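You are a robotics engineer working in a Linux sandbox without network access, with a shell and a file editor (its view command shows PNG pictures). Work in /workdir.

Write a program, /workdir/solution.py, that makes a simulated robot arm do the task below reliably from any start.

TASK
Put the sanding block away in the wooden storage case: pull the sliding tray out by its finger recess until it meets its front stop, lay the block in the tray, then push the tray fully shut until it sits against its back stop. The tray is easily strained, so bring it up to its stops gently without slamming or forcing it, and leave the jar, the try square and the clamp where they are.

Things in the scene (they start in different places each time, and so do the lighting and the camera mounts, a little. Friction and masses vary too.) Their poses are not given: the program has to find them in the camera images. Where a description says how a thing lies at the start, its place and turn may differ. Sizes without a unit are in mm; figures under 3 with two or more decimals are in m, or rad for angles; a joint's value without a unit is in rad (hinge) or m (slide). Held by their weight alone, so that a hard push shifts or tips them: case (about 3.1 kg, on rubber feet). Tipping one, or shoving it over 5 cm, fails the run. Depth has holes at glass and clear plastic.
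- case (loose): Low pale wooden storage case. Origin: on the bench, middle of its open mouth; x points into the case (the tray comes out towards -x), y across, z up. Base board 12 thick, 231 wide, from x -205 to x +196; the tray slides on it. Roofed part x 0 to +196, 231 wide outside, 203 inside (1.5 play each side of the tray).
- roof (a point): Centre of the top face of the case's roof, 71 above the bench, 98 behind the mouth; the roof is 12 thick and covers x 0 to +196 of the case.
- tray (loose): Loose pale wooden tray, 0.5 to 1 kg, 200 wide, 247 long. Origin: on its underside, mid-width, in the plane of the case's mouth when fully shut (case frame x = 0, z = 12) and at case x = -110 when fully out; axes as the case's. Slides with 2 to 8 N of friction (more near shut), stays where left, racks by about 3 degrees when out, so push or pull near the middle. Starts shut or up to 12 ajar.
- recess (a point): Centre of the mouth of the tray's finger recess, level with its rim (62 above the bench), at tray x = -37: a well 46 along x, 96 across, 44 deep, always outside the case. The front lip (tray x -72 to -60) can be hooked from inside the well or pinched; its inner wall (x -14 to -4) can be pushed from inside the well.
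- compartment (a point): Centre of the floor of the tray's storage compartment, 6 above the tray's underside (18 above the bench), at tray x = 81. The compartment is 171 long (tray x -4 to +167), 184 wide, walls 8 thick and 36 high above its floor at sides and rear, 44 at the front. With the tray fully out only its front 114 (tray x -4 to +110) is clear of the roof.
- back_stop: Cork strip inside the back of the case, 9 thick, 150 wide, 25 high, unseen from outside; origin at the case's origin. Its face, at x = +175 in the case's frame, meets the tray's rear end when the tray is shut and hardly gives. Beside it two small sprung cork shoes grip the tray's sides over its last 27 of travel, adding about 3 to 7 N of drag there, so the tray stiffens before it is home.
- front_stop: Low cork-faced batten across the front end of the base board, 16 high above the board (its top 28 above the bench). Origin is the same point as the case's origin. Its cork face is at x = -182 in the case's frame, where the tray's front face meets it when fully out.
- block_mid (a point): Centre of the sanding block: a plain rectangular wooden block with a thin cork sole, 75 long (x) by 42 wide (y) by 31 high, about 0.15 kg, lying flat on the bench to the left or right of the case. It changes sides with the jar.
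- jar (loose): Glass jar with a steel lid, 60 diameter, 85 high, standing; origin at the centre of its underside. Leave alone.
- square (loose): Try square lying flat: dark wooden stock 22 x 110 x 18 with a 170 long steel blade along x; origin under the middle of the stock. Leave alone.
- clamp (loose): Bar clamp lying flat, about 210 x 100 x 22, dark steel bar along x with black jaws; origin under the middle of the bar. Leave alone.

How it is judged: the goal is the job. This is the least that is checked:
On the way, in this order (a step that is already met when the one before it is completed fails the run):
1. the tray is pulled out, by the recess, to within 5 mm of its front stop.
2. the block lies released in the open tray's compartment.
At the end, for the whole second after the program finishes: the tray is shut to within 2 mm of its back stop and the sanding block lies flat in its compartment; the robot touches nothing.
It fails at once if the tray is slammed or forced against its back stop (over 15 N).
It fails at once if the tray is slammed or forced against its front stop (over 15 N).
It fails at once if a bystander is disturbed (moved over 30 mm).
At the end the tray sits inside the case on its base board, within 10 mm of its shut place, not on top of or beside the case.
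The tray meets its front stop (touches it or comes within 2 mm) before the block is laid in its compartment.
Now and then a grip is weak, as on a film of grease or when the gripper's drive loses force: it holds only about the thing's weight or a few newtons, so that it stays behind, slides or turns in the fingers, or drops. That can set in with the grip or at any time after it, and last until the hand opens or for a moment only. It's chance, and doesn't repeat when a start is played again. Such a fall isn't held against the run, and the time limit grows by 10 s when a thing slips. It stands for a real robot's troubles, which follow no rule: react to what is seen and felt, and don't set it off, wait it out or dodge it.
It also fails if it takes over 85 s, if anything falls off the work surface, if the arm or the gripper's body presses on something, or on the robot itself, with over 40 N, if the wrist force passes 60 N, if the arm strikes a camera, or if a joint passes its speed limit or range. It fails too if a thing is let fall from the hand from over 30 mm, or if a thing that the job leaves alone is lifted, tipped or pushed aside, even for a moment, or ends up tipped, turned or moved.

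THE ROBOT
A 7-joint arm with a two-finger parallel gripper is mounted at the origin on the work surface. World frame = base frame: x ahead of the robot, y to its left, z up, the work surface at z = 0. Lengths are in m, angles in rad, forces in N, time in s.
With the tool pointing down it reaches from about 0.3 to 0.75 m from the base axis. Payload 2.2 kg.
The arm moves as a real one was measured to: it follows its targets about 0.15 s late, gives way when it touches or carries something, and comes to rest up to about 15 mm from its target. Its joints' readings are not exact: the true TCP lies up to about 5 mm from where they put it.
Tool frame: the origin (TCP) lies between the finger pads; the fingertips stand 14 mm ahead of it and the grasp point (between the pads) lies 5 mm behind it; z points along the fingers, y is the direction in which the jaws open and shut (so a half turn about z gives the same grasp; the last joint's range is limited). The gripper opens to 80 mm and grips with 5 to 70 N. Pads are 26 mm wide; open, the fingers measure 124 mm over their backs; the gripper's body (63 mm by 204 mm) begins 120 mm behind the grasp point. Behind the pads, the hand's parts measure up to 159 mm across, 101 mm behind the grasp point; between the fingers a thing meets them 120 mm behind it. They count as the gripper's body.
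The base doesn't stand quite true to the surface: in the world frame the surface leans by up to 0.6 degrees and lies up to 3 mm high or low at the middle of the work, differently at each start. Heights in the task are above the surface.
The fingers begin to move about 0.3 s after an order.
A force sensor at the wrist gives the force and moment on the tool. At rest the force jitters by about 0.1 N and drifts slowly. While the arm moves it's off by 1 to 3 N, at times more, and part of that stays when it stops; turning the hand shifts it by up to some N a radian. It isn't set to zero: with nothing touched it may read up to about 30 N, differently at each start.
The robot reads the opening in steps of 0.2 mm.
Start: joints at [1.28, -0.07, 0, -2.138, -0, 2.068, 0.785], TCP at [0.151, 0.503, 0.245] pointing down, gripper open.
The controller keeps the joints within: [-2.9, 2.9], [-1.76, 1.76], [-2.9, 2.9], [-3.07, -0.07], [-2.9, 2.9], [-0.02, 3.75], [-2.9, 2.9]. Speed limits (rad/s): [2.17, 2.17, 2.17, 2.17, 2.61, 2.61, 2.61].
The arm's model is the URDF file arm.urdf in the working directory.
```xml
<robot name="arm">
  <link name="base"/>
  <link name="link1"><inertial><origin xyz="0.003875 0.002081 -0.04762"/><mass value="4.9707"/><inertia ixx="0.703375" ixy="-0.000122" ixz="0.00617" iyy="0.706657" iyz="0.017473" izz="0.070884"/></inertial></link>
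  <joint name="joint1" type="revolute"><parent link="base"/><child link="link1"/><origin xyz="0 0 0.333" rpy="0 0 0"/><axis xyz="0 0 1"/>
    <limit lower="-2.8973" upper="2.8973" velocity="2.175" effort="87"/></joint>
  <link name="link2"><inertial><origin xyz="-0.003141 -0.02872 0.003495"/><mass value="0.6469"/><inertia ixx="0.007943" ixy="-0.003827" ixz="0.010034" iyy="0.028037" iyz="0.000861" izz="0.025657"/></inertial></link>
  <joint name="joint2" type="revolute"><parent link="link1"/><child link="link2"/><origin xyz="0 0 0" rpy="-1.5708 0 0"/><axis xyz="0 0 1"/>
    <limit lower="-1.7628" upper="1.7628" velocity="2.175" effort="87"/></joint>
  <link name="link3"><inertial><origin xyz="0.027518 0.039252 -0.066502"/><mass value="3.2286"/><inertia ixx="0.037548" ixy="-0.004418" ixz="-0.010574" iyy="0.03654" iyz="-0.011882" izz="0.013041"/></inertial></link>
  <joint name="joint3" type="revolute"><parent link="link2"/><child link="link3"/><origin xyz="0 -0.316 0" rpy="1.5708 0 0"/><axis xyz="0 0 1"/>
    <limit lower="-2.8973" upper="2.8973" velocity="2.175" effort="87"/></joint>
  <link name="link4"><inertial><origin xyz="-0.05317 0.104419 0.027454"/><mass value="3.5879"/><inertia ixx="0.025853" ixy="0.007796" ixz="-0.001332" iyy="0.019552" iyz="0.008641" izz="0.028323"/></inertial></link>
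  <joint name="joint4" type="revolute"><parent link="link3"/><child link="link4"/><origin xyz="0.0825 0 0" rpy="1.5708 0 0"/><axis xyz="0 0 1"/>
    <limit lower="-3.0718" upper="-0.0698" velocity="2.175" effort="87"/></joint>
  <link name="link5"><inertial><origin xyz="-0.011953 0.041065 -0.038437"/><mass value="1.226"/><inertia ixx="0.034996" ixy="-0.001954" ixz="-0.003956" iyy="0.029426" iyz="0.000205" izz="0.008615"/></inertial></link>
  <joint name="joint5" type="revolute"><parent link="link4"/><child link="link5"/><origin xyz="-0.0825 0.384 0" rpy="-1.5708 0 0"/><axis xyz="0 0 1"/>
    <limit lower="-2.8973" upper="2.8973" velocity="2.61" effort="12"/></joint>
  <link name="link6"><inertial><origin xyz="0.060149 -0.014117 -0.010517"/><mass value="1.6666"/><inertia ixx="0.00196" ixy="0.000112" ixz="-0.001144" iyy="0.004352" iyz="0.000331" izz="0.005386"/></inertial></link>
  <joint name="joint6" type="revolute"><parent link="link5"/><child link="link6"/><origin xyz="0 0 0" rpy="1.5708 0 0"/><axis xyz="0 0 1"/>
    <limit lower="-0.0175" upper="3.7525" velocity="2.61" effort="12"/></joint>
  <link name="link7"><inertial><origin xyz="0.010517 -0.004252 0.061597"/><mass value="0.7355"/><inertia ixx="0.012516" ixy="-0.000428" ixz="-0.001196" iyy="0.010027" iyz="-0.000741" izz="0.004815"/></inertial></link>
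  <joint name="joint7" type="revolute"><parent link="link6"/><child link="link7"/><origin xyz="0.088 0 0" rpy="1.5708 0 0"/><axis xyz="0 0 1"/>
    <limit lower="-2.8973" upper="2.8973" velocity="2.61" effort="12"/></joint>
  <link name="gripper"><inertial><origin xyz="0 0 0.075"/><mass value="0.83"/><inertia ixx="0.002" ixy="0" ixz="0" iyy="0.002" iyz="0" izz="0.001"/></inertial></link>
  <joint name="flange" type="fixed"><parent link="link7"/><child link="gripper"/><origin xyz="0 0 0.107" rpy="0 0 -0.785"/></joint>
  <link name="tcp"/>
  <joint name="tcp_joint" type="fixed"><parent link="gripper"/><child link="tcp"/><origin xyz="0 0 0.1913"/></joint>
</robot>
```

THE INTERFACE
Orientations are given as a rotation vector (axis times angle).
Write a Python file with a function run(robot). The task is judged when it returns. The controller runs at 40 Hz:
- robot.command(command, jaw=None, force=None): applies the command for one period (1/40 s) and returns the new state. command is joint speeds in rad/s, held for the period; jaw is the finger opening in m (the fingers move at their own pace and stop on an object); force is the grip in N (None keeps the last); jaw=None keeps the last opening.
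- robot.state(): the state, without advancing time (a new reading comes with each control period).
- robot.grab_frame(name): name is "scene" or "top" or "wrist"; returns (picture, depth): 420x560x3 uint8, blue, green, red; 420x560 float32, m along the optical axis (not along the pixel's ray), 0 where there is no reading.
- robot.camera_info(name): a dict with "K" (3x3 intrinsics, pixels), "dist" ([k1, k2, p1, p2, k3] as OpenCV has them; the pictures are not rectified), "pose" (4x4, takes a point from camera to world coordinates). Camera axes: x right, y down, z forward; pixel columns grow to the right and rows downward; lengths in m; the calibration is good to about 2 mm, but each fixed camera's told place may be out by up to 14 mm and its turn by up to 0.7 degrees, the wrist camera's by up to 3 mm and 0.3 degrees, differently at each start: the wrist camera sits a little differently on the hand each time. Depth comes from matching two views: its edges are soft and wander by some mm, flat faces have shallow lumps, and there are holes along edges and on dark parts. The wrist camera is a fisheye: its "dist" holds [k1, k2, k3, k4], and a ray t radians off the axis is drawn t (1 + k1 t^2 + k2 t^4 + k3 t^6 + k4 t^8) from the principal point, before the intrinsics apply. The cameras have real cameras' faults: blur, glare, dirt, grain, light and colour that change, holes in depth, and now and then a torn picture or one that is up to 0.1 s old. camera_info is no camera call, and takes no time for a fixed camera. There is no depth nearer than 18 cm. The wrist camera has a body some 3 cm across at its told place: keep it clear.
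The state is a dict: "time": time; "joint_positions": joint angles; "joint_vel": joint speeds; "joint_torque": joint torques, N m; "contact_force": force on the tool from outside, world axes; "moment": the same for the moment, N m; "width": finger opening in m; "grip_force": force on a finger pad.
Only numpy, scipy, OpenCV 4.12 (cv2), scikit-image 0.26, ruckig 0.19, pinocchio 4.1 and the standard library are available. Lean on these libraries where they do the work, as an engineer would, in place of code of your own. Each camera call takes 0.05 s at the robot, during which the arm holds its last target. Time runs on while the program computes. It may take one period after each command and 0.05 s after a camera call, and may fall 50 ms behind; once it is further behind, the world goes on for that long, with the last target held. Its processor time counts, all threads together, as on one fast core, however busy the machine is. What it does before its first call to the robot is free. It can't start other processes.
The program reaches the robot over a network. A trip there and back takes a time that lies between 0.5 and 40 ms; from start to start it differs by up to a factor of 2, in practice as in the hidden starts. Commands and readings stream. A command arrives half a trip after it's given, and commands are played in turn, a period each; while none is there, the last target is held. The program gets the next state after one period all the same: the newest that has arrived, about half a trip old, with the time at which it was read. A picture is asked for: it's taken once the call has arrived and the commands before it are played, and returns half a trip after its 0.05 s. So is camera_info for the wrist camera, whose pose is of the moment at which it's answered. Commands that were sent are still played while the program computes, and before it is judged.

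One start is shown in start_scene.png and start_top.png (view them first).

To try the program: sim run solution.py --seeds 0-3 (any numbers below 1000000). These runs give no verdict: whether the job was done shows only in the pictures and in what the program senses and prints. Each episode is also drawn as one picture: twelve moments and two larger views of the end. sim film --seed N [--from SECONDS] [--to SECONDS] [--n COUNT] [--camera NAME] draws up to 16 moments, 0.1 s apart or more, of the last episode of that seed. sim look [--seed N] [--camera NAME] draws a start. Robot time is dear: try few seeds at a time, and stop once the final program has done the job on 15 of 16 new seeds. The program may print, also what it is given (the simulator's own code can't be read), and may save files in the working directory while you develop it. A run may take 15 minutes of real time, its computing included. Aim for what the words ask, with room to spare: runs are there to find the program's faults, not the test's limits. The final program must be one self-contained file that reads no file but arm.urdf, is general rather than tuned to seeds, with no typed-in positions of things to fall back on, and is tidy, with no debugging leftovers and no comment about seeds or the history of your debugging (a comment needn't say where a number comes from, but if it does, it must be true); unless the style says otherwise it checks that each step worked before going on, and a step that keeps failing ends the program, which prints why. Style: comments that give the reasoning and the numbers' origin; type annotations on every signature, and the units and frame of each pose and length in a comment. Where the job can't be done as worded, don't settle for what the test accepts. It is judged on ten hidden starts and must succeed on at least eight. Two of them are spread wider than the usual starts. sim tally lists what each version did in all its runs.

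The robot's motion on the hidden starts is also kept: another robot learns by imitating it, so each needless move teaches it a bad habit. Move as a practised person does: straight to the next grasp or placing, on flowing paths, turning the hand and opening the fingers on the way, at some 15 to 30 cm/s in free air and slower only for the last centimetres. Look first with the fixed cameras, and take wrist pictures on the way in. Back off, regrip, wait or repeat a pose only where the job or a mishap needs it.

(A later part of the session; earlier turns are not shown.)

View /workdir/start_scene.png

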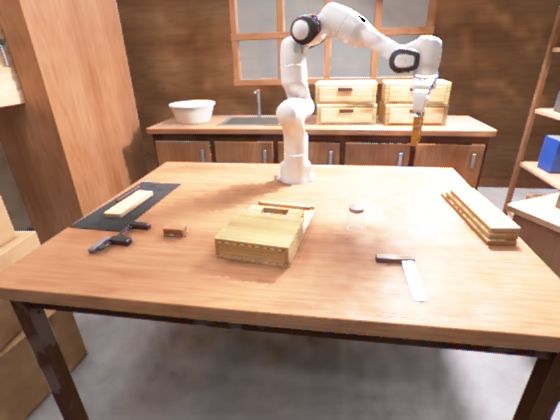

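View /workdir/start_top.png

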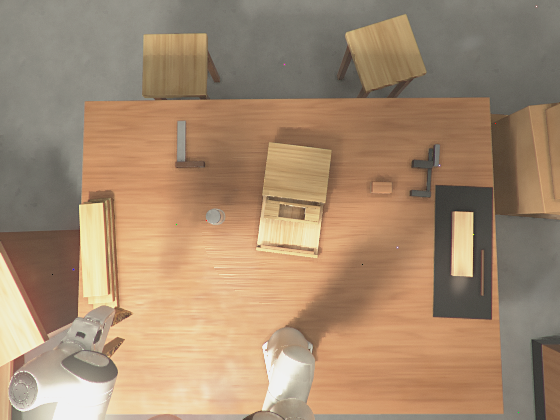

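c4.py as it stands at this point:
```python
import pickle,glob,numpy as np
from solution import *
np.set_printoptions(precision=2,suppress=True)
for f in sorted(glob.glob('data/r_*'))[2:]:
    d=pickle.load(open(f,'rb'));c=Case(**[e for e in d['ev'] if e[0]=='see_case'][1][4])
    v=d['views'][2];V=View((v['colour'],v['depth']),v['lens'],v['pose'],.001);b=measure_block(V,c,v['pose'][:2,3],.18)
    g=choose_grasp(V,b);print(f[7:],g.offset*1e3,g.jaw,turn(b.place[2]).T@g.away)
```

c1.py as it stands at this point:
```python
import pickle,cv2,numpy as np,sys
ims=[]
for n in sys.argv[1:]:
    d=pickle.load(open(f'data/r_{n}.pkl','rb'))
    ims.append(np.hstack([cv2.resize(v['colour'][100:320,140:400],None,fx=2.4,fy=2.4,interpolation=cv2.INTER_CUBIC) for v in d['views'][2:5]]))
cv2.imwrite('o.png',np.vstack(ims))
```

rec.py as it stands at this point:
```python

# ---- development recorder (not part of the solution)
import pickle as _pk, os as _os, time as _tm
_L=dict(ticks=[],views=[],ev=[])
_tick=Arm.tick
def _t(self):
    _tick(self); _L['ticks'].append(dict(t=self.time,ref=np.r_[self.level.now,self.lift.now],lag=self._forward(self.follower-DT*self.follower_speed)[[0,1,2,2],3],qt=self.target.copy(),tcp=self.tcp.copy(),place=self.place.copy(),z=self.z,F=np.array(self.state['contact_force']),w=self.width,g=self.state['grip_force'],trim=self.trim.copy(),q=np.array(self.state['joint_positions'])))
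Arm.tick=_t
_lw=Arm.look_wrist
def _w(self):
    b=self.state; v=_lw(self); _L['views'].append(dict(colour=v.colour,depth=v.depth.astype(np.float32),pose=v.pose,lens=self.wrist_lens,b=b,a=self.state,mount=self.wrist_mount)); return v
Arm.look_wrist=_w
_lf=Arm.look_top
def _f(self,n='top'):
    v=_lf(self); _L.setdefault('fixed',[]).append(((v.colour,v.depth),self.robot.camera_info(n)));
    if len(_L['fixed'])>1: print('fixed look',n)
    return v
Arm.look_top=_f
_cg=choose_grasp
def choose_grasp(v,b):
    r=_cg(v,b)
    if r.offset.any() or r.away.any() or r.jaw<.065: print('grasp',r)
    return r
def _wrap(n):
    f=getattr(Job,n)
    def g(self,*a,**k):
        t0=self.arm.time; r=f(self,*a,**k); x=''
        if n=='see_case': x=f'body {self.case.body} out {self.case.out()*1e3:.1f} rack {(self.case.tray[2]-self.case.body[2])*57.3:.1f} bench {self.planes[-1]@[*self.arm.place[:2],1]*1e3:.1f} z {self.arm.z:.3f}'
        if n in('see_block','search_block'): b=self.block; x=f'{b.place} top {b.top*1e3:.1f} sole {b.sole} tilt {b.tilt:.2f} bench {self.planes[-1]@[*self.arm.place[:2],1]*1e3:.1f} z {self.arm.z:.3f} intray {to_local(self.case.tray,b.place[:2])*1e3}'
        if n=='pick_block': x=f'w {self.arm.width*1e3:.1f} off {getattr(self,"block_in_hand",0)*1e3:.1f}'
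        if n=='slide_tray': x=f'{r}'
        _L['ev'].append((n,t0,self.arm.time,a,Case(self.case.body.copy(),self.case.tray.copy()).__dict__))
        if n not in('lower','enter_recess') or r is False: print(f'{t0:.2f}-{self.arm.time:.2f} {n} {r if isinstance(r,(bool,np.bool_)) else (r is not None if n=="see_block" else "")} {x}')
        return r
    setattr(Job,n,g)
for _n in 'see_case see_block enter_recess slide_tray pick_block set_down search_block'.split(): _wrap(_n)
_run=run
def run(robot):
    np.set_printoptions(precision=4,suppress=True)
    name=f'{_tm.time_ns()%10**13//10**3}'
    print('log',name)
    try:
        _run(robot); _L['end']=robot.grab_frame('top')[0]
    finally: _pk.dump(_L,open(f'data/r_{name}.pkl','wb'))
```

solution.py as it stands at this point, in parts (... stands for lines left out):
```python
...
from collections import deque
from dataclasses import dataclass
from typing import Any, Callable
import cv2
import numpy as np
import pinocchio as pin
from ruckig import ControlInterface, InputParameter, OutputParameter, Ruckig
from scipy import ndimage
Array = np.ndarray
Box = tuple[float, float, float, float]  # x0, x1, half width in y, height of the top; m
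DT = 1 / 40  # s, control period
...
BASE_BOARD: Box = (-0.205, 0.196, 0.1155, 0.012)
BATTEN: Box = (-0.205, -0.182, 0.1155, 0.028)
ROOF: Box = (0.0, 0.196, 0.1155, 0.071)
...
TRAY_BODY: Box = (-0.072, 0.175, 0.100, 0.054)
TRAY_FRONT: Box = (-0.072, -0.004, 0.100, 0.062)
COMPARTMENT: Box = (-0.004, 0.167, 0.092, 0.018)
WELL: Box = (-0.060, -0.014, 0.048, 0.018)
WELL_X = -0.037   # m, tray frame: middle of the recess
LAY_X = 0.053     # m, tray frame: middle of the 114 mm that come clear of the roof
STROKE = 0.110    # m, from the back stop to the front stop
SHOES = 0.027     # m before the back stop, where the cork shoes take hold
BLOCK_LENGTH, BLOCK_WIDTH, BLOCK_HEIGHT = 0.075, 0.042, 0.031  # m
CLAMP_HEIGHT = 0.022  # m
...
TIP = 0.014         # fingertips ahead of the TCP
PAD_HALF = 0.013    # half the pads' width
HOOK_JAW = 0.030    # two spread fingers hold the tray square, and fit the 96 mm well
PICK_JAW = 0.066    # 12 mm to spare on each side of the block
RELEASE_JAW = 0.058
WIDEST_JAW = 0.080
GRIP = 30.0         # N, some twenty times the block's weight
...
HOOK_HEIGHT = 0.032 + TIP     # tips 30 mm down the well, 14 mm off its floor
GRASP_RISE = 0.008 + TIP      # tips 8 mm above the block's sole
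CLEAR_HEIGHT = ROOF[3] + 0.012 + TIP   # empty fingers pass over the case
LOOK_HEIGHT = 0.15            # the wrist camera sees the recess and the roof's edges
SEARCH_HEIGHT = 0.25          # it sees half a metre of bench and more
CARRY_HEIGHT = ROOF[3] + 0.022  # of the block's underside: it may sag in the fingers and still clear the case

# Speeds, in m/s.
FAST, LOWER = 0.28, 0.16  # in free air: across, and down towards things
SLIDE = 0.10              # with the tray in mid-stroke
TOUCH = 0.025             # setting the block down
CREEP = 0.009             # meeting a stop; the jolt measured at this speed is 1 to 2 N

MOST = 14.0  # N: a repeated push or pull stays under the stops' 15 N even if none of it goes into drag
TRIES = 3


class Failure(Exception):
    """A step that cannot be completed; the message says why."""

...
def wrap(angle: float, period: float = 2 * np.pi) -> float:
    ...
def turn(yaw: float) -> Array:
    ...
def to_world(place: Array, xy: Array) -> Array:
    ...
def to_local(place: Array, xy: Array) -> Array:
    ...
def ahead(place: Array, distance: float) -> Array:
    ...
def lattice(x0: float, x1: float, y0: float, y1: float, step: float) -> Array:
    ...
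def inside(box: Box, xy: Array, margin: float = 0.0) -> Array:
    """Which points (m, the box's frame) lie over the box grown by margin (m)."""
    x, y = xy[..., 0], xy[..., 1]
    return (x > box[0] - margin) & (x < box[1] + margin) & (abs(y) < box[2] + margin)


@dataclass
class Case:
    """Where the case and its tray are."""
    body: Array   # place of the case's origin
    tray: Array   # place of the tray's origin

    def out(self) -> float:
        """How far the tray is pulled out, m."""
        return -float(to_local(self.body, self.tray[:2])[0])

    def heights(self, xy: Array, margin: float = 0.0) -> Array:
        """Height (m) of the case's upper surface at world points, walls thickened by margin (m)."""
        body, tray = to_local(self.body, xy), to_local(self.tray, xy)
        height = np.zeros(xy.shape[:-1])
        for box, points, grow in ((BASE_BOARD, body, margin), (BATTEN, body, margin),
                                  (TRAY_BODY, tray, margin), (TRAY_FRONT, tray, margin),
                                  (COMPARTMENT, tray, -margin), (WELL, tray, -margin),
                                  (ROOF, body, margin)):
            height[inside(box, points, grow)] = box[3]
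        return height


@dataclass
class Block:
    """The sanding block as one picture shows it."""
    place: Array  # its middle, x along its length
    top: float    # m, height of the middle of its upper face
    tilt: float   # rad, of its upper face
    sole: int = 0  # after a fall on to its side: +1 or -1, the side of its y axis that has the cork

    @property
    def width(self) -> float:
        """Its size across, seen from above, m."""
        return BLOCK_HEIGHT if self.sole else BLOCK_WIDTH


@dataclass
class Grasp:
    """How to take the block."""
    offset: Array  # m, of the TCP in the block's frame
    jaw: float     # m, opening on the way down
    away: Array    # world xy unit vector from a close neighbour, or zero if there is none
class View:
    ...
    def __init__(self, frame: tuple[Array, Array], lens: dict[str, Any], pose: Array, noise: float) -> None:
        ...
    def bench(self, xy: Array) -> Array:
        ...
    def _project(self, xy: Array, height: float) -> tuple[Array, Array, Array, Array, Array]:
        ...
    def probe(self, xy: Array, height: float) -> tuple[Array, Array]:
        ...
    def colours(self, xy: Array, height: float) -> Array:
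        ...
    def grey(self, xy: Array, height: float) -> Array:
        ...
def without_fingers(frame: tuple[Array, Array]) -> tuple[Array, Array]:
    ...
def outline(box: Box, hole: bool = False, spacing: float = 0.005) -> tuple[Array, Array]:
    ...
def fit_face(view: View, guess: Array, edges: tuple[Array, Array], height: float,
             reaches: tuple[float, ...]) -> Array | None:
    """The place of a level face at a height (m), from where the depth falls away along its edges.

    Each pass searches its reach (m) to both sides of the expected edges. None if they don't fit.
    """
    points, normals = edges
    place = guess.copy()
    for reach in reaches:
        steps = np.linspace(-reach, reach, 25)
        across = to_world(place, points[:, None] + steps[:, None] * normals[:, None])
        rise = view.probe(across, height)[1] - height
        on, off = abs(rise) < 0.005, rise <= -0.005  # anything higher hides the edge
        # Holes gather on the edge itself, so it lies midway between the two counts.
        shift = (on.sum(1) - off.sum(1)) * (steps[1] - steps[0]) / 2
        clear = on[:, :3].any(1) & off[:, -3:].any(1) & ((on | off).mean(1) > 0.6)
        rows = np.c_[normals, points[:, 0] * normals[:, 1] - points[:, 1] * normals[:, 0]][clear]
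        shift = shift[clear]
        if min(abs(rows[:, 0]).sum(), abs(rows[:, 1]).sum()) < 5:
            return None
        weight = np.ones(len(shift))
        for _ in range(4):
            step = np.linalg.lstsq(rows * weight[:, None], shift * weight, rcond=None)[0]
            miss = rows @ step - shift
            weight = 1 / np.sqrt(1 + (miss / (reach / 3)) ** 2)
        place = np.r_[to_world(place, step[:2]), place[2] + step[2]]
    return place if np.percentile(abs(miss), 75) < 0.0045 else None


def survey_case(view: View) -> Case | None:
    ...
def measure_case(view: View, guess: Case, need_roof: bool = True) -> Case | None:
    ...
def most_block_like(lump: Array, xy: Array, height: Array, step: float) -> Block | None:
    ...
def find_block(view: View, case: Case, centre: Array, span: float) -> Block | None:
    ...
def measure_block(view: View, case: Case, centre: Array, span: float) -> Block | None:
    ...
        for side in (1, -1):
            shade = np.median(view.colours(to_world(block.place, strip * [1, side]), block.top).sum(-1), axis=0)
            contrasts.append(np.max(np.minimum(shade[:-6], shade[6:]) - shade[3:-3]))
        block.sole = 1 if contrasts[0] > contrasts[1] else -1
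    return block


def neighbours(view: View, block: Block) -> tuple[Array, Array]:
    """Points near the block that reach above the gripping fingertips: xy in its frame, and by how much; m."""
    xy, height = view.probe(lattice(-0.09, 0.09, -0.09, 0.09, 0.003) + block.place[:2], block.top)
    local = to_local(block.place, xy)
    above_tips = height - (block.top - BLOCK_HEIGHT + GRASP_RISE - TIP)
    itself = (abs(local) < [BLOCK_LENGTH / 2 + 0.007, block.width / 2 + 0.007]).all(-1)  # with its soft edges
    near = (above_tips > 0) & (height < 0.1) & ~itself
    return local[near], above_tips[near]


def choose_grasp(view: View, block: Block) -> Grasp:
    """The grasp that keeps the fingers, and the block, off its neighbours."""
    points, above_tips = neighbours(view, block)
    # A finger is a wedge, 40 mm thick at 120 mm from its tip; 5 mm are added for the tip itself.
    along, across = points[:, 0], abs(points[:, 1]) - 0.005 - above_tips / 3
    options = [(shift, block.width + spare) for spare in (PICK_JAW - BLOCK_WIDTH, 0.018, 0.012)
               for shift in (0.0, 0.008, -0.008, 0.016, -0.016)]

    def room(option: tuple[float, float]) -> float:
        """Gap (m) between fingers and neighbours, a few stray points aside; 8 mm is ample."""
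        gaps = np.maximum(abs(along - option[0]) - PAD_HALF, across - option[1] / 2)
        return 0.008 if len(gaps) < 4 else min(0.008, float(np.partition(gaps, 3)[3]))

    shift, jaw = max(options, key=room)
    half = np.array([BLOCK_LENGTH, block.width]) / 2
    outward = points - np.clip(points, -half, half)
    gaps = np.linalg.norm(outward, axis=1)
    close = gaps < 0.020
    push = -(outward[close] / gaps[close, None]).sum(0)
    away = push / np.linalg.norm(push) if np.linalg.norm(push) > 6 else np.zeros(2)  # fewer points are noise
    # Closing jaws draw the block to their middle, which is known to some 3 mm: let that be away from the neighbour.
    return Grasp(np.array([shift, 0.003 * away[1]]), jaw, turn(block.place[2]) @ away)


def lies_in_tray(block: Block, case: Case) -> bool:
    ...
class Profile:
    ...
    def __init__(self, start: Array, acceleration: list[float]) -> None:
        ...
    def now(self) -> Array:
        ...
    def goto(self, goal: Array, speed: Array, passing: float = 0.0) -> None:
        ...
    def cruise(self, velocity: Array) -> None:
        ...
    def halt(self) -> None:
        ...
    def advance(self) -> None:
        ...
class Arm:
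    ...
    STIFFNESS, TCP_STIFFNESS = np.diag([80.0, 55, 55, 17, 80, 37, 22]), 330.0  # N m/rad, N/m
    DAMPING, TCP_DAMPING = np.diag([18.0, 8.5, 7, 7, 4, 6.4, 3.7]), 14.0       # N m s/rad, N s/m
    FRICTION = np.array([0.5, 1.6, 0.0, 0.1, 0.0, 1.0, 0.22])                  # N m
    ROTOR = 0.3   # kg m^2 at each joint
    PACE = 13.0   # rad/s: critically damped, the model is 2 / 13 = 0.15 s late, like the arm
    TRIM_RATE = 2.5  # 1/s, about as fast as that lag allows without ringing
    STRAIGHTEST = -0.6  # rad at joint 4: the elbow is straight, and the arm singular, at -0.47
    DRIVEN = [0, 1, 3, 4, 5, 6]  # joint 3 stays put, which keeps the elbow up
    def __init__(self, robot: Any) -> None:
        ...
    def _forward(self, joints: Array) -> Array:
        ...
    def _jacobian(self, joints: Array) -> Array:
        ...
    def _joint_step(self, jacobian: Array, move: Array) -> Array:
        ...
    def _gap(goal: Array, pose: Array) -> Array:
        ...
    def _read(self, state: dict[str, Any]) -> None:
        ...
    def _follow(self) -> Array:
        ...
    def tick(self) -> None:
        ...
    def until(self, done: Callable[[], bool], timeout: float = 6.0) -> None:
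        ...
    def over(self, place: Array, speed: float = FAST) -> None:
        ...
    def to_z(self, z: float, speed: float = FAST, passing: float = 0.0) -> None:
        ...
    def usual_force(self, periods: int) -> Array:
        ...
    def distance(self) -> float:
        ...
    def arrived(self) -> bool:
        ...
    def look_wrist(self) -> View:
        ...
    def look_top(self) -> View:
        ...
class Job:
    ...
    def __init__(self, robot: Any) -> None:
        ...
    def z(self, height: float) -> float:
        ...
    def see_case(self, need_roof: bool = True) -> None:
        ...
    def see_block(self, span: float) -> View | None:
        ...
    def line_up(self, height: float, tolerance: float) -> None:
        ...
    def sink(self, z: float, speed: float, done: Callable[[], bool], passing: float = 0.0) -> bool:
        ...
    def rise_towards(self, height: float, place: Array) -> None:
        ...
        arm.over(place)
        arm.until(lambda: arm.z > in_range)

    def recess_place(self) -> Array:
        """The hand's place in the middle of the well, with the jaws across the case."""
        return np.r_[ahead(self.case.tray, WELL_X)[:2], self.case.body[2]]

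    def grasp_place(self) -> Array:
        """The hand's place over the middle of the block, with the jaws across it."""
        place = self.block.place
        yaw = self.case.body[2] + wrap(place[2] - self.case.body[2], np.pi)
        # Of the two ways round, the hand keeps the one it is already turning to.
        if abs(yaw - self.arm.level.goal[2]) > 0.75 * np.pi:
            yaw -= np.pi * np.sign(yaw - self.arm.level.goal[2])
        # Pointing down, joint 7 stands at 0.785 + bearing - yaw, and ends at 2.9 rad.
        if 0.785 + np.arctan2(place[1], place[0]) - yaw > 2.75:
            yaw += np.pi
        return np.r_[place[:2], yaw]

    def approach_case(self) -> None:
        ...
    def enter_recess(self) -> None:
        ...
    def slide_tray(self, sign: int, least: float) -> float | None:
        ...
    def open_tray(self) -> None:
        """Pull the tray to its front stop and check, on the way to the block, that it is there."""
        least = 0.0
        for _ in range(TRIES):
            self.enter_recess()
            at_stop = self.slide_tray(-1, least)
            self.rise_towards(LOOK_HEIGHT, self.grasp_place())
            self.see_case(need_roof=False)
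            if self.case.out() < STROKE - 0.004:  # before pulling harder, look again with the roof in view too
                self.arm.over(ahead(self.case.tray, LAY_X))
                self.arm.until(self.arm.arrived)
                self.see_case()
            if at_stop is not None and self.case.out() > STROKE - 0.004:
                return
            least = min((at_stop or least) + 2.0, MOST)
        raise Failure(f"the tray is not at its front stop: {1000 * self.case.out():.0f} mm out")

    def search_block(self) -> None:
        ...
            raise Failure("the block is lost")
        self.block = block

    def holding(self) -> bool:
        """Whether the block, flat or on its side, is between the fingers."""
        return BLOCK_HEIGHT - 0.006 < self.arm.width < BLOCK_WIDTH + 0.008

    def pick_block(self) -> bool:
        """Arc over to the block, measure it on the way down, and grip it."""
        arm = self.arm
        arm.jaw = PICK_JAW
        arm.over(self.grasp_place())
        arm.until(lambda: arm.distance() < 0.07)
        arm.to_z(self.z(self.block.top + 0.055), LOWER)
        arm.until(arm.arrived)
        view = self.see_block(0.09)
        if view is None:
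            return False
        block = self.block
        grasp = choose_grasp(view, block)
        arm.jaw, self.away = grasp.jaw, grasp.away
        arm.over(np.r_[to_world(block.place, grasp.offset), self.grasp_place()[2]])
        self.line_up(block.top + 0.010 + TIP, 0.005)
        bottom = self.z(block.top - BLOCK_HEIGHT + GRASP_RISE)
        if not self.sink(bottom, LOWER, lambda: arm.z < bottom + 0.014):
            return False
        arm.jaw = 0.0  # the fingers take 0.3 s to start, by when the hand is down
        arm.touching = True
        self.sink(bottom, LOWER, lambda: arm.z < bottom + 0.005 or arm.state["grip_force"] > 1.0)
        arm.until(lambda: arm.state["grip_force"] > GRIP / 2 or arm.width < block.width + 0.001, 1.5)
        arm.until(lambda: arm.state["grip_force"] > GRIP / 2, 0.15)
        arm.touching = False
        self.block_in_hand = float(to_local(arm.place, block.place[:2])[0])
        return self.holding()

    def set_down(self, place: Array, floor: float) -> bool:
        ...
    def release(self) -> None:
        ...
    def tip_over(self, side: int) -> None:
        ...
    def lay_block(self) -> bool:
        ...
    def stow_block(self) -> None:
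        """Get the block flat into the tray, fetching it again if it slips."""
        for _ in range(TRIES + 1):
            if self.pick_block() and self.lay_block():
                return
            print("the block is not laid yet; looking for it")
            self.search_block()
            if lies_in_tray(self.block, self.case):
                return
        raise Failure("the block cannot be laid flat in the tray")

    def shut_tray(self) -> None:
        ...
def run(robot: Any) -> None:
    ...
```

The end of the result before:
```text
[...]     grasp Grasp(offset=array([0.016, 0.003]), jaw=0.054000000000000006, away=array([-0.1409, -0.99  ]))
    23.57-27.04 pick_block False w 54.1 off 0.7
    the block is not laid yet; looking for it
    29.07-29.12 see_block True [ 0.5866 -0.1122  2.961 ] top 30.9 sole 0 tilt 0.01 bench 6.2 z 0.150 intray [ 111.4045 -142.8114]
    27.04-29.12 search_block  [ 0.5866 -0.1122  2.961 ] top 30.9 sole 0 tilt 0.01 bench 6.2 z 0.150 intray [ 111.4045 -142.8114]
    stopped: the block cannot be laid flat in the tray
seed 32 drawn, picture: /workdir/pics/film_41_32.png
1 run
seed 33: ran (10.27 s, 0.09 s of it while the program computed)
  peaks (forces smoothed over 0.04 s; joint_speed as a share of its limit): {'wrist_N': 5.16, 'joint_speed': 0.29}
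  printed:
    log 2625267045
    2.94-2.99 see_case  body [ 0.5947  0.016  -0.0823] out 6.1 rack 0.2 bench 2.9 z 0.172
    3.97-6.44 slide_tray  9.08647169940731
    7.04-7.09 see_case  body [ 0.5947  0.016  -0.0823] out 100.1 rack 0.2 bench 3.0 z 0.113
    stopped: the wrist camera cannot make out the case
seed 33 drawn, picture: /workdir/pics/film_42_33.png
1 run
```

```bash
cd /workdir; cat > t4.py <<'E'
src=open('solution.py').read().replace("        if min(abs(rows[:, 0])","        print('   ',height,reach,abs(rows[:,:2]).sum(0))\n        if min(abs(rows[:, 0])").replace("    return place if np.perc","    print('   miss',np.percentile(abs(miss),75))\n    return place if np.perc").replace("    shift, jaw = max(options, key=room)","    shift, jaw = max(options, key=room);print('room',room((shift,jaw)))")
exec(src)
import pickle
d=pickle.load(open('data/r_2625267045.pkl','rb'));c=Case(**[e for e in d['ev'] if e[0]=='see_case'][1][4])
v=d['views'][2];V=View((v['colour'],v['depth']),v['lens'],v['pose'],.001);print(v['pose'][:3,3],measure_case(V,c))
ims=[v['colour']*(v['depth']>0)[...,None]]
for n,k in (('2185995780',4),('2185895535',4),('2494424596',2),('2625026868',4)):
    d=pickle.load(open(f'data/r_{n}.pkl','rb'));c=Case(**[e for e in d['ev'] if e[0]=='see_case'][1][4])
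    v=d['views'][k];V=View((v['colour'],v['depth']),v['lens'],v['pose'],.001);b=measure_block(V,c,v['pose'][:2,3],.18);choose_grasp(V,b)
cv2.imwrite('o.png',np.hstack(ims+[v['colour']]))
E
python3 t4.py | grep -v '0.0[346].* 0.00[69] '
```

View /workdir/o.png

```text
    0.071 0.04 [44. 45.]
    0.071 0.012 [44. 47.]
    0.071 0.006 [44. 47.]
   miss 0.002262007226637961
    0.062 0.008 [32.  0.]
[0.61761971 0.00631441 0.3267292 ] None
   miss 0.0012551107434205185
room 0.001115581953226412
   miss 0.0012319622027656477
room 0.008
   miss 0.0020839163100955286
room 0.008
   miss 0.0013141814912398723
room -0.009783311902405346
```

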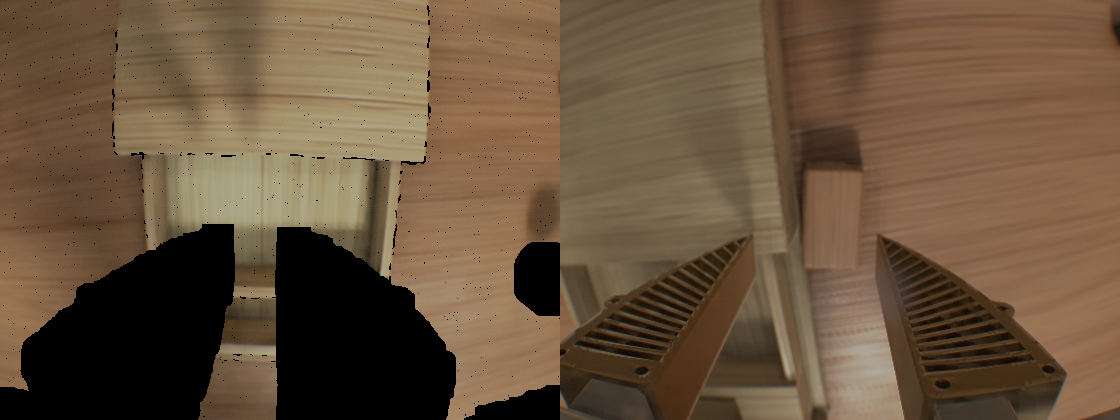

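```bash
cd /workdir; python3 - <<'E'
s=open('solution.py').read()
def rep(a,b):
    global s
    assert s.count(a)==1,(s.count(a),a)
    s=s.replace(a,b)
rep('''                self.arm.over(ahead(self.case.tray, LAY_X))
                self.arm.until(self.arm.arrived)
''','''                self.arm.over(self.recess_place())
                self.arm.to_z(self.z(SEARCH_HEIGHT))
                self.arm.until(lambda: self.arm.arrived() and self.arm.z > self.z(SEARCH_HEIGHT) - 0.005)
''')
rep('''def neighbours(view: View, block: Block)''','''def neighbours(view: View, case: Case, block: Block)''')
rep('''    xy, height = view.probe(lattice(-0.09, 0.09, -0.09, 0.09, 0.003) + block.place[:2], block.top)
''','''    grid = (lattice(-0.09, 0.09, -0.09, 0.09, 0.003) + block.place[:2]).reshape(-1, 2)
    xy, height = view.probe(grid, block.top)
    xy, height = np.vstack([xy, grid]), np.r_[height, case.heights(grid)]  # the fingers may hide part of the case
''')
rep("def choose_grasp(view: View, block: Block)","def choose_grasp(view: View, case: Case, block: Block)")
rep("neighbours(view, block)","neighbours(view, case, block)")
rep("jaw, turn(block.place[2]) @ away)","jaw, room((shift, jaw)), turn(block.place[2]) @ away)")
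rep("    away: Array    # world","    room: float    # m, between the fingers and the nearest neighbour\n    away: Array    # world")
rep('''    def grasp_place(self) -> Array:
        """The hand's place over the middle of the block, with the jaws across it."""
        place = self.block.place
        yaw = self.case.body[2] + wrap(place[2] - self.case.body[2], np.pi)
''','''    def grasp_place(self, twist: float = 0.0) -> Array:
        """The hand's place over the middle of the block, with the jaws across it or twisted (rad) from that."""
        place = self.block.place
        yaw = self.case.body[2] + wrap(place[2] + twist - self.case.body[2], np.pi)
''')
a=s.index("    def pick_block(self"); b=s.index("        arm.jaw = 0.0  #")
s=s[:a]+'''    def over_block(self) -> float:
        """The TCP height (m) at which the open fingers clear the block, and the case if that is within their span."""
        return max(self.block.top, self.case.heights(self.block.place[None, :2], 0.07)[0]) + 0.010 + TIP

    def draw_clear(self, away: Array) -> None:
        """Press the fingertips on a hemmed-in block and draw it 35 mm in a direction (world xy, unit length)."""
        arm = self.arm
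        arm.jaw = HOOK_JAW
        # With the jaws along the block the fingers stay within its outline, and their 26 mm keep it from rolling.
        arm.over(self.grasp_place(np.pi / 2) + np.r_[0.004 * away, 0.0])
        self.line_up(self.over_block(), 0.003)
        top = self.z(self.block.top + TIP)
        if self.sink(top + 0.005, LOWER / 2, lambda: arm.lift.now[0] < top + 0.006, -TOUCH):
            self.sink(top - 0.020, TOUCH, lambda: arm.z < top - 0.008)
            arm.touching = True
            arm.to_z(arm.z - 0.008)  # on this soft arm, about 5 N
            arm.over(arm.level.goal + np.r_[0.045 * away, 0.0], 0.05)  # the arm gives up some 10 mm of it
            arm.until(lambda: np.linalg.norm(arm.level.goal - arm.level.now) < 1e-4)
            arm.touching = False

    def pick_block(self) -> bool:
        """Arc over to the block, measure it on the way down, and grip it."""
        arm = self.arm
        arm.jaw = PICK_JAW
        arm.over(self.grasp_place())
        arm.until(lambda: arm.distance() < 0.07)
        arm.to_z(self.z(max(self.over_block(), self.block.top + 0.055)), LOWER)  # still within depth range
        arm.until(arm.arrived)
        view = self.see_block(0.09)
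        if view is None:
            return False
        block = self.block
        grasp = choose_grasp(view, self.case, block)
        if grasp.room < 0.0:
            if not grasp.away.any():
                raise Failure("there is no room for the fingers beside the block")
            self.draw_clear(grasp.away)
            return False
        arm.jaw, self.away = grasp.jaw, grasp.away
        arm.over(np.r_[to_world(block.place, grasp.offset), self.grasp_place()[2]])
        self.line_up(self.over_block(), 0.005)
        bottom = self.z(block.top - BLOCK_HEIGHT + GRASP_RISE)
        # In a tight spot a finger may land on an edge, and the knock grows with the speed.
        if not self.sink(bottom, LOWER if grasp.room > 0.005 else LOWER / 3, lambda: arm.z < bottom + 0.014):
            return False
'''+s[b:]
rep('''        for _ in range(TRIES + 1):
            if self.pick_block()''','''        for _ in range(TRIES + 2):  # a fall may cost one round to draw the block clear and one to right it
            if self.pick_block()''')
open('solution.py','w').write(s)
r=open('rec.py').read().replace("def choose_grasp(v,b):","def choose_grasp(v,c,b):").replace("_cg(v,b)","_cg(v,c,b)")
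open('rec.py','w').write(r)
E
sed -i 's/choose_grasp(V,b)/choose_grasp(V,c,b)/; s/g.jaw,/g.jaw,round(g.room,4),/; s/\[2:\]:/[2:]:\n    if "2625267045" in f: continue/' c4.py; python3 c4.py | grep -v '\[0. 0.\] 0.066 0.008 \[0. 0.\]'
mk(){ (cat solution.py rec.py; echo "DROP=$2; LATE=$3"; cat inj.py) > $1; }
mk d3.py 0.26 0; cat solution.py rec.py inj2.py > d4.py
sim run d3.py --seeds 32 > l3 & sim run d4.py --seeds 33 > l4; wait; cat l3 l4
```

```text
1635338.pkl [0.   0.66] 0.066 0.008 [-0.98  0.22]
2294830551.pkl [-8.    2.97] 0.066 0.008 [0.13 0.99]
2294932802.pkl [0.  0.1] 0.066 0.008 [1.   0.03]
2327894919.pkl [0.   2.71] 0.066 0.008 [-0.43  0.9 ]
2494387774.pkl [0.   2.64] 0.066 0.008 [-0.47  0.88]
2494424596.pkl [-8.  3.] 0.066 0.008 [0.04 1.  ]
2494574473.pkl [0.   0.01] 0.066 0.008 [1. 0.]
2494601679.pkl [0.   0.79] 0.066 0.008 [-0.96  0.26]
seed 32: ran (36.63 s, 0.07 s of it while the program computed)
  peaks (forces smoothed over 0.04 s; joint_speed as a share of its limit): {'wrist_N': 22.58, 'joint_speed': 0.58}
  printed:
    log 2739466232
    2.85-2.90 see_case  body [ 0.5923  0.0301 -0.0546] out 4.9 rack 0.3 bench 5.9 z 0.172
    4.08-8.00 slide_tray  6.056390857033728
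    8.60-8.65 see_case  body [ 0.5923  0.0301 -0.0546] out 109.9 rack 0.4 bench 5.1 z 0.116
    10.22-10.28 see_block True [ 0.6007 -0.2484  0.4632] top 31.0 sole 0 tilt 0.03 bench 6.7 z 0.130 intray [ 131.7179 -278.244 ]
    8.65-11.72 pick_block True w 40.5 off 1.0
    inject 12.55
    11.72-13.28 set_down False 
    the block is not laid yet; looking for it
    14.45-14.50 see_block True [ 0.586  -0.1117  2.961 ] top 31.1 sole 0 tilt 0.01 bench 6.1 z 0.153 intray [ 110.4564 -142.3347]
    13.28-14.50 search_block  [ 0.586  -0.1117  2.961 ] top 31.1 sole 0 tilt 0.01 bench 6.1 z 0.153 intray [ 110.4564 -142.3347]
    15.38-15.43 see_block True [ 0.5857 -0.1143  2.9339] top 30.9 sole 0 tilt 0.01 bench 6.5 z 0.108 intray [ 110.2246 -144.9747]
    grasp Grasp(offset=array([0.016, 0.003]), jaw=0.054000000000000006, room=-0.008945748810615658, away=array([-0.1021, -0.9948]))
    14.50-19.32 pick_block False w 29.9 off 1.0
    the block is not laid yet; looking for it
    21.50-21.56 see_block True [ 0.5671 -0.148   2.8953] top 31.0 sole 0 tilt 0.01 bench 6.8 z 0.150 intray [  93.2894 -179.569 ]
    19.32-21.56 search_block  [ 0.5671 -0.148   2.8953] top 31.0 sole 0 tilt 0.01 bench 6.8 z 0.150 intray [  93.2894 -179.569 ]
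    23.18-23.23 see_block True [ 0.5696 -0.1473  2.8963] top 30.9 sole 0 tilt 0.00 bench 6.3 z 0.102 intray [  95.7413 -178.6794]
    grasp Grasp(offset=array([0., 0.]), jaw=0.06, room=0.008, away=array([0., 0.]))
    21.56-24.51 pick_block True w 40.1 off 0.8
    24.51-27.11 set_down True 
    28.26-28.31 see_block True [0.5352 0.0362 3.1088] top 49.3 sole 0 tilt 0.01 bench 5.7 z 0.106 intray [52.5038  2.8716]
    29.36-34.46 slide_tray  8.189161095395745
    35.23-35.28 see_case  body [ 0.5917  0.0297 -0.0547] out 0.1 rack -0.6 bench 5.9 z 0.122
    done: the block is in the tray and the tray is shut
seed 32 drawn, picture: /workdir/pics/film_44_32.png
1 run
seed 33: ran (36.73 s, 0.09 s of it while the program computed)
  peaks (forces smoothed over 0.04 s; joint_speed as a share of its limit): {'wrist_N': 14.03, 'joint_speed': 0.35}
  printed:
    log 2739848849
    2.94-2.99 see_case  body [ 0.5947  0.016  -0.0823] out 6.1 rack 0.2 bench 2.9 z 0.172
    3.97-6.44 slide_tray  9.08647169940731
    7.04-7.09 see_case  body [ 0.5947  0.016  -0.0823] out 100.1 rack 0.2 bench 3.0 z 0.113
    8.29-8.34 see_case  body [ 0.5924  0.0174 -0.0822] out 98.4 rack 0.5 bench 3.5 z 0.256
    10.02-14.52 slide_tray  11.135580708020031
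    15.12-15.17 see_case  body [ 0.5924  0.0174 -0.0822] out 107.9 rack 0.0 bench 3.1 z 0.114
    16.94-17.00 see_block True [0.5228 0.397  1.1125] top 30.8 sole 0 tilt 0.00 bench 1.3 z 0.127 intray [  7.469 373.332]
    15.17-18.35 pick_block True w 40.5 off 2.4
    18.35-21.75 set_down True 
    22.90-22.95 see_block True [0.537  0.0197 3.0652] top 49.1 sole 0 tilt 0.01 bench 2.7 z 0.102 intray [52.5442 -1.5297]
    24.00-27.77 slide_tray  11.492182880884753
    28.55-28.60 see_case  body [ 0.5944  0.016  -0.0829] out 4.8 rack -0.4 bench 2.7 z 0.118
    28.60-28.65 see_case  body [ 0.5945  0.0154 -0.0835] out 4.9 rack -0.6 bench 2.7 z 0.119
    29.52-34.55 slide_tray  13.622643523291144
    35.33-35.38 see_case  body [ 0.5944  0.0154 -0.0807] out -0.3 rack -0.3 bench 2.6 z 0.119
    done: the block is in the tray and the tray is shut
seed 33 drawn, picture: /workdir/pics/film_45_33.png
1 run
```

```bash
cd /workdir; sed -i 's/^MOST = 14.0 /MOST = 13.0 /' solution.py; awk 'length>120' solution.py; python3 - <<'E'
import ast
t=ast.parse(open('solution.py').read())
for n in ast.walk(t):
    if isinstance(n,ast.FunctionDef) and (n.returns is None or any(a.annotation is None and a.arg!='self' for a in n.args.args)): print('unannotated',n.name)
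s=open('solution.py').read();import re
print([w for w in set(re.findall(r'\b[A-Z][A-Z_]{2,}\b|(?<=def )\w+',s)) if len(re.findall(r'\b'+w+r'\b',s))==1])
E
sim run solution.py --seeds 5000-5007 | tee f1
```

```text
['LOCAL_WORLD_ALIGNED', 'MORPH_OPEN', 'TM_CCOEFF_NORMED']
seed 5000: ran (24.23 s)
  peaks (forces smoothed over 0.04 s; joint_speed as a share of its limit): {'wrist_N': 11.87, 'joint_speed': 0.32}
  printed:
    done: the block is in the tray and the tray is shut
seed 5001: ran (24.99 s, 0.07 s of it while the program computed)
  peaks (forces smoothed over 0.04 s; joint_speed as a share of its limit): {'wrist_N': 11.43, 'joint_speed': 0.56}
  printed:
    done: the block is in the tray and the tray is shut
seed 5002: ran (24.9 s, 0.12 s of it while the program computed)
  peaks (forces smoothed over 0.04 s; joint_speed as a share of its limit): {'wrist_N': 9.82, 'joint_speed': 0.49}
  printed:
    done: the block is in the tray and the tray is shut
seed 5003: ran (23.41 s)
  peaks (forces smoothed over 0.04 s; joint_speed as a share of its limit): {'wrist_N': 11.95, 'joint_speed': 0.33}
  printed:
    done: the block is in the tray and the tray is shut
seed 5004: ran (24.5 s)
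  peaks (forces smoothed over 0.04 s; joint_speed as a share of its limit): {'wrist_N': 9.89, 'joint_speed': 0.56}
  printed:
    done: the block is in the tray and the tray is shut
seed 5005: ran (26.02 s)
  peaks (forces smoothed over 0.04 s; joint_speed as a share of its limit): {'wrist_N': 13.13, 'joint_speed': 0.35}
  printed:
    done: the block is in the tray and the tray is shut
seed 5006: ran (24.67 s, 0.09 s of it while the program computed)
  peaks (forces smoothed over 0.04 s; joint_speed as a share of its limit): {'wrist_N': 11.1, 'joint_speed': 0.33}
  printed:
    done: the block is in the tray and the tray is shut
seed 5007: ran (25.67 s, 0.07 s of it while the program computed)
  peaks (forces smoothed over 0.04 s; joint_speed as a share of its limit): {'wrist_N': 9.91, 'joint_speed': 0.38}
  printed:
    done: the block is in the tray and the tray is shut
seed 5000 drawn, picture: /workdir/pics/film_53_5000.png
seed 5001 drawn, picture: /workdir/pics/film_53_5001.png
seed 5002 drawn, picture: /workdir/pics/film_53_5002.png
seed 5003 drawn, picture: /workdir/pics/film_53_5003.png
seed 5004 drawn, picture: /workdir/pics/film_53_5004.png
seed 5005 drawn, picture: /workdir/pics/film_53_5005.png
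seed 5006 drawn, picture: /workdir/pics/film_53_5006.png
seed 5007 drawn, picture: /workdir/pics/film_53_5007.png
8 run
```

```bash
cd /workdir; sim run solution.py --seeds 5008-5015 | tee f2 | grep -v drawn; python3 - <<'E'
import re,cv2,numpy as np
f=re.findall(r'/workdir/\S+png',open('f1').read()+open('f2').read())
T=[]
for x in f:
    a=cv2.imread(x);w=cv2.resize(a[675:,:600][130:330,130:470],(238,140));t=cv2.resize(a[675:,600:][110:310,130:470],(238,140))
    s=np.hstack([a[0:225,0:300][85:180,30:268],a[450:675,900:1200][85:180,30:268]])
    T.append(np.vstack([s,np.hstack([w,t])]))
cv2.imwrite('o.png',np.vstack([np.hstack(T[i:i+4]) for i in range(0,16,4)]))
E
sim tally | tail -8
```

View /workdir/o.png

```text
seed 5008: ran (23.37 s, 0.07 s of it while the program computed)
  peaks (forces smoothed over 0.04 s; joint_speed as a share of its limit): {'wrist_N': 8.91, 'joint_speed': 0.79}
  printed:
    done: the block is in the tray and the tray is shut
seed 5009: ran (23.27 s, 0.06 s of it while the program computed)
  peaks (forces smoothed over 0.04 s; joint_speed as a share of its limit): {'wrist_N': 8.61, 'joint_speed': 0.35}
  printed:
    done: the block is in the tray and the tray is shut
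seed 5010: ran (24.01 s, 0.07 s of it while the program computed)
  peaks (forces smoothed over 0.04 s; joint_speed as a share of its limit): {'wrist_N': 10.17, 'joint_speed': 0.31}
  printed:
    done: the block is in the tray and the tray is shut
seed 5011: ran (24.24 s, 0.06 s of it while the program computed)
  peaks (forces smoothed over 0.04 s; joint_speed as a share of its limit): {'wrist_N': 10.39, 'joint_speed': 0.33}
  printed:
    done: the block is in the tray and the tray is shut
seed 5012: ran (23.53 s, 0.05 s of it while the program computed)
  peaks (forces smoothed over 0.04 s; joint_speed as a share of its limit): {'wrist_N': 10.69, 'joint_speed': 0.33}
  printed:
    done: the block is in the tray and the tray is shut
seed 5013: ran (24.42 s, 0.07 s of it while the program computed)
  peaks (forces smoothed over 0.04 s; joint_speed as a share of its limit): {'wrist_N': 7.67, 'joint_speed': 0.54}
  printed:
    done: the block is in the tray and the tray is shut
seed 5014: ran (24.52 s, 0.06 s of it while the program computed)
  peaks (forces smoothed over 0.04 s; joint_speed as a share of its limit): {'wrist_N': 8.95, 'joint_speed': 0.34}
  printed:
    done: the block is in the tray and the tray is shut
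seed 5015: ran (24.17 s, 0.06 s of it while the program computed)
  peaks (forces smoothed over 0.04 s; joint_speed as a share of its limit): {'wrist_N': 8.98, 'joint_speed': 0.54}
  printed:
    done: the block is in the tray and the tray is shut
8 run
version 13, dev.py: 4 runs, on seeds 0,109,115,130; peak wrist force 11 N, highest fall 0 mm, largest shift of a thing to be left alone 0 mm
version 14, d4.py: 1 runs, on seeds 33; peak wrist force 5 N, highest fall 0 mm, largest shift of a thing to be left alone 0 mm
version 15, d1.py: 1 runs, on seeds 30; peak wrist force 12 N, highest fall 23 mm, largest shift of a thing to be left alone 0 mm
version 16, d3.py: 1 runs, on seeds 32; peak wrist force 54 N, highest fall 54 mm, largest shift of a thing to be left alone 0 mm
version 17, d2.py: 1 runs, on seeds 31; peak wrist force 9 N, highest fall 29 mm, largest shift of a thing to be left alone 0 mm
version 18, d4.py: 1 runs, on seeds 33; peak wrist force 14 N, highest fall 0 mm, largest shift of a thing to be left alone 0 mm
version 19, d3.py: 1 runs, on seeds 32; peak wrist force 23 N, highest fall 63 mm, largest shift of a thing to be left alone 0 mm
version 20, solution.py as it stands: 16 runs, on seeds 5000-5015; peak wrist force 13 N, highest fall 0 mm, largest shift of a thing to be left alone 0 mm
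```

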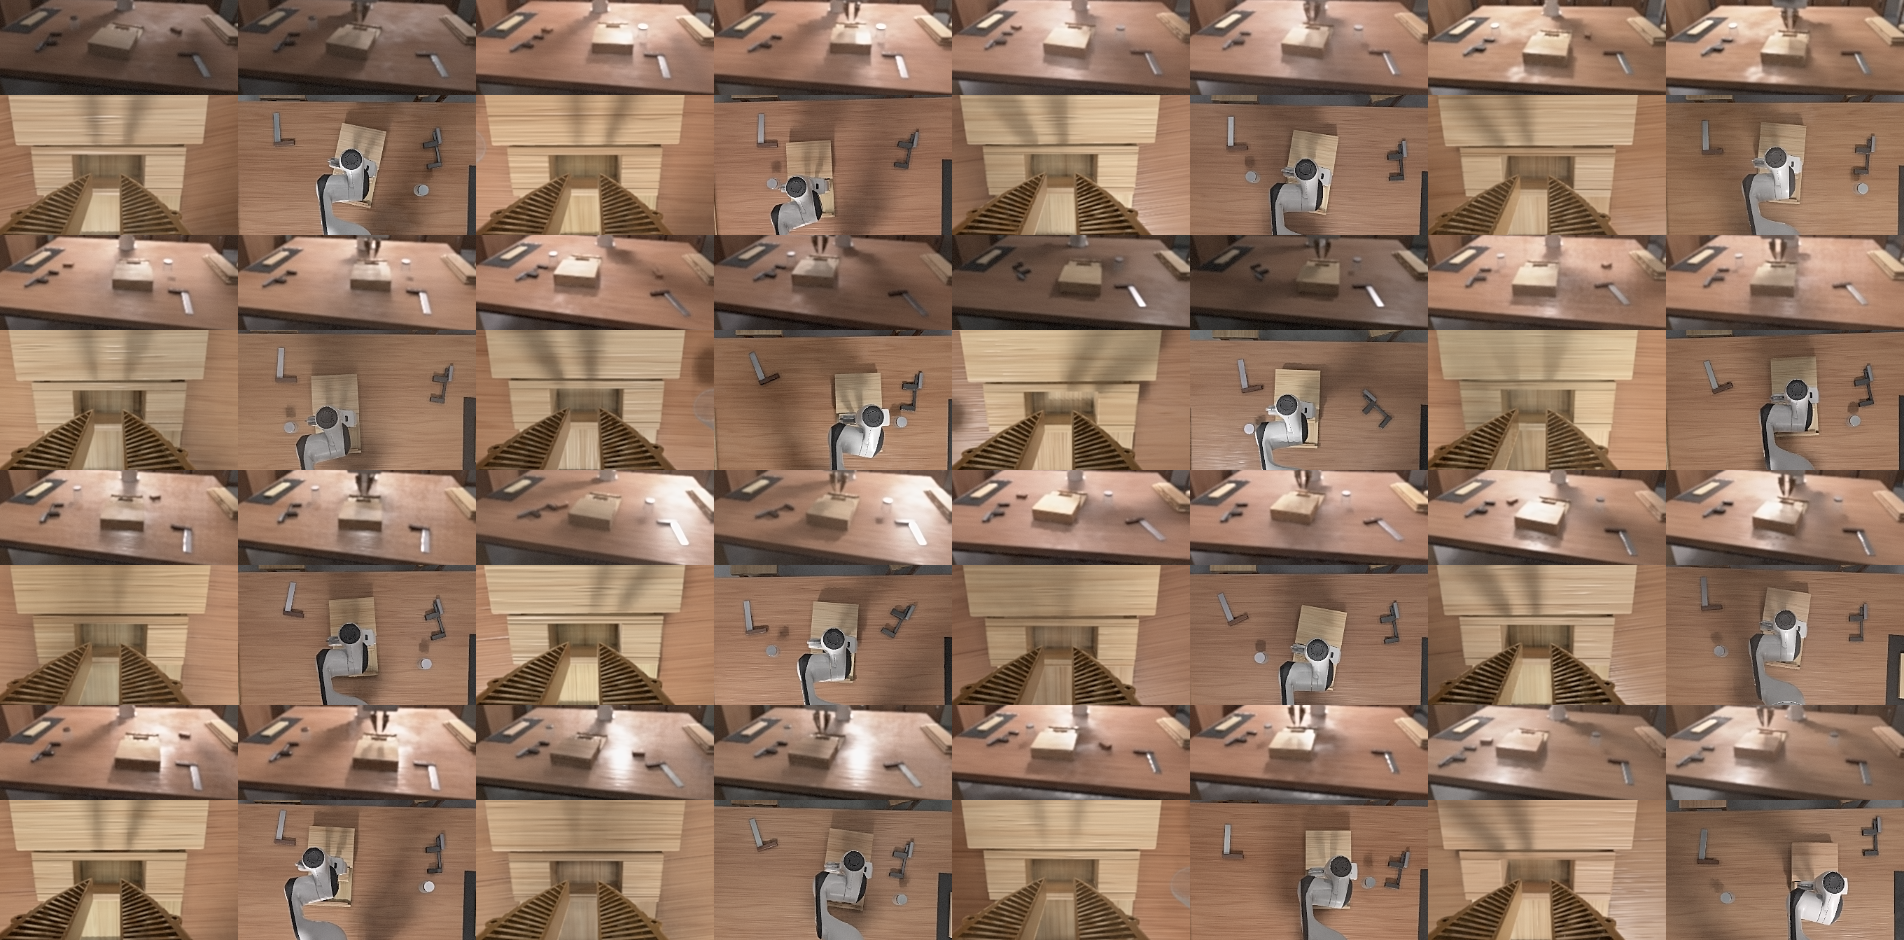

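```bash
cd /workdir; sim tally | head -14; mkdir -p dev; mv d[1-4].py dev.py c[1-5].py v[1-7].py t[1-4].py inj*.py rec.py probe*.py pl*.py sl.py fz.py l[1-4] f[12] looks.txt lk data o*.png t.png dev/; rm -rf __pycache__; ls
```

```text
versions 1-8: 24 runs
version 9, d4.py: 1 runs, on seeds 23; peak wrist force 11 N, highest fall 0 mm, largest shift of a thing to be left alone 0 mm
version 10, d1.py: 1 runs, on seeds 20; peak wrist force 9 N, highest fall 55 mm, largest shift of a thing to be left alone 0 mm
version 11, d2.py: 1 runs, on seeds 21; peak wrist force 9 N, highest fall 22 mm, largest shift of a thing to be left alone 0 mm
version 12, dev.py: 8 runs, on seeds 109,111,115-116,124,130,134,138; peak wrist force 13 N, highest fall 0 mm, largest shift of a thing to be left alone 7 mm
version 13, dev.py: 4 runs, on seeds 0,109,115,130; peak wrist force 11 N, highest fall 0 mm, largest shift of a thing to be left alone 0 mm
version 14, d4.py: 1 runs, on seeds 33; peak wrist force 5 N, highest fall 0 mm, largest shift of a thing to be left alone 0 mm
version 15, d1.py: 1 runs, on seeds 30; peak wrist force 12 N, highest fall 23 mm, largest shift of a thing to be left alone 0 mm
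version 16, d3.py: 1 runs, on seeds 32; peak wrist force 54 N, highest fall 54 mm, largest shift of a thing to be left alone 0 mm
version 17, d2.py: 1 runs, on seeds 31; peak wrist force 9 N, highest fall 29 mm, largest shift of a thing to be left alone 0 mm
version 18, d4.py: 1 runs, on seeds 33; peak wrist force 14 N, highest fall 0 mm, largest shift of a thing to be left alone 0 mm
version 19, d3.py: 1 runs, on seeds 32; peak wrist force 23 N, highest fall 63 mm, largest shift of a thing to be left alone 0 mm
version 20, solution.py as it stands: 16 runs, on seeds 5000-5015; peak wrist force 13 N, highest fall 0 mm, largest shift of a thing to be left alone 0 mm
arm.urdf
dev
pics
solution.py
start_scene.png
start_top.png
```

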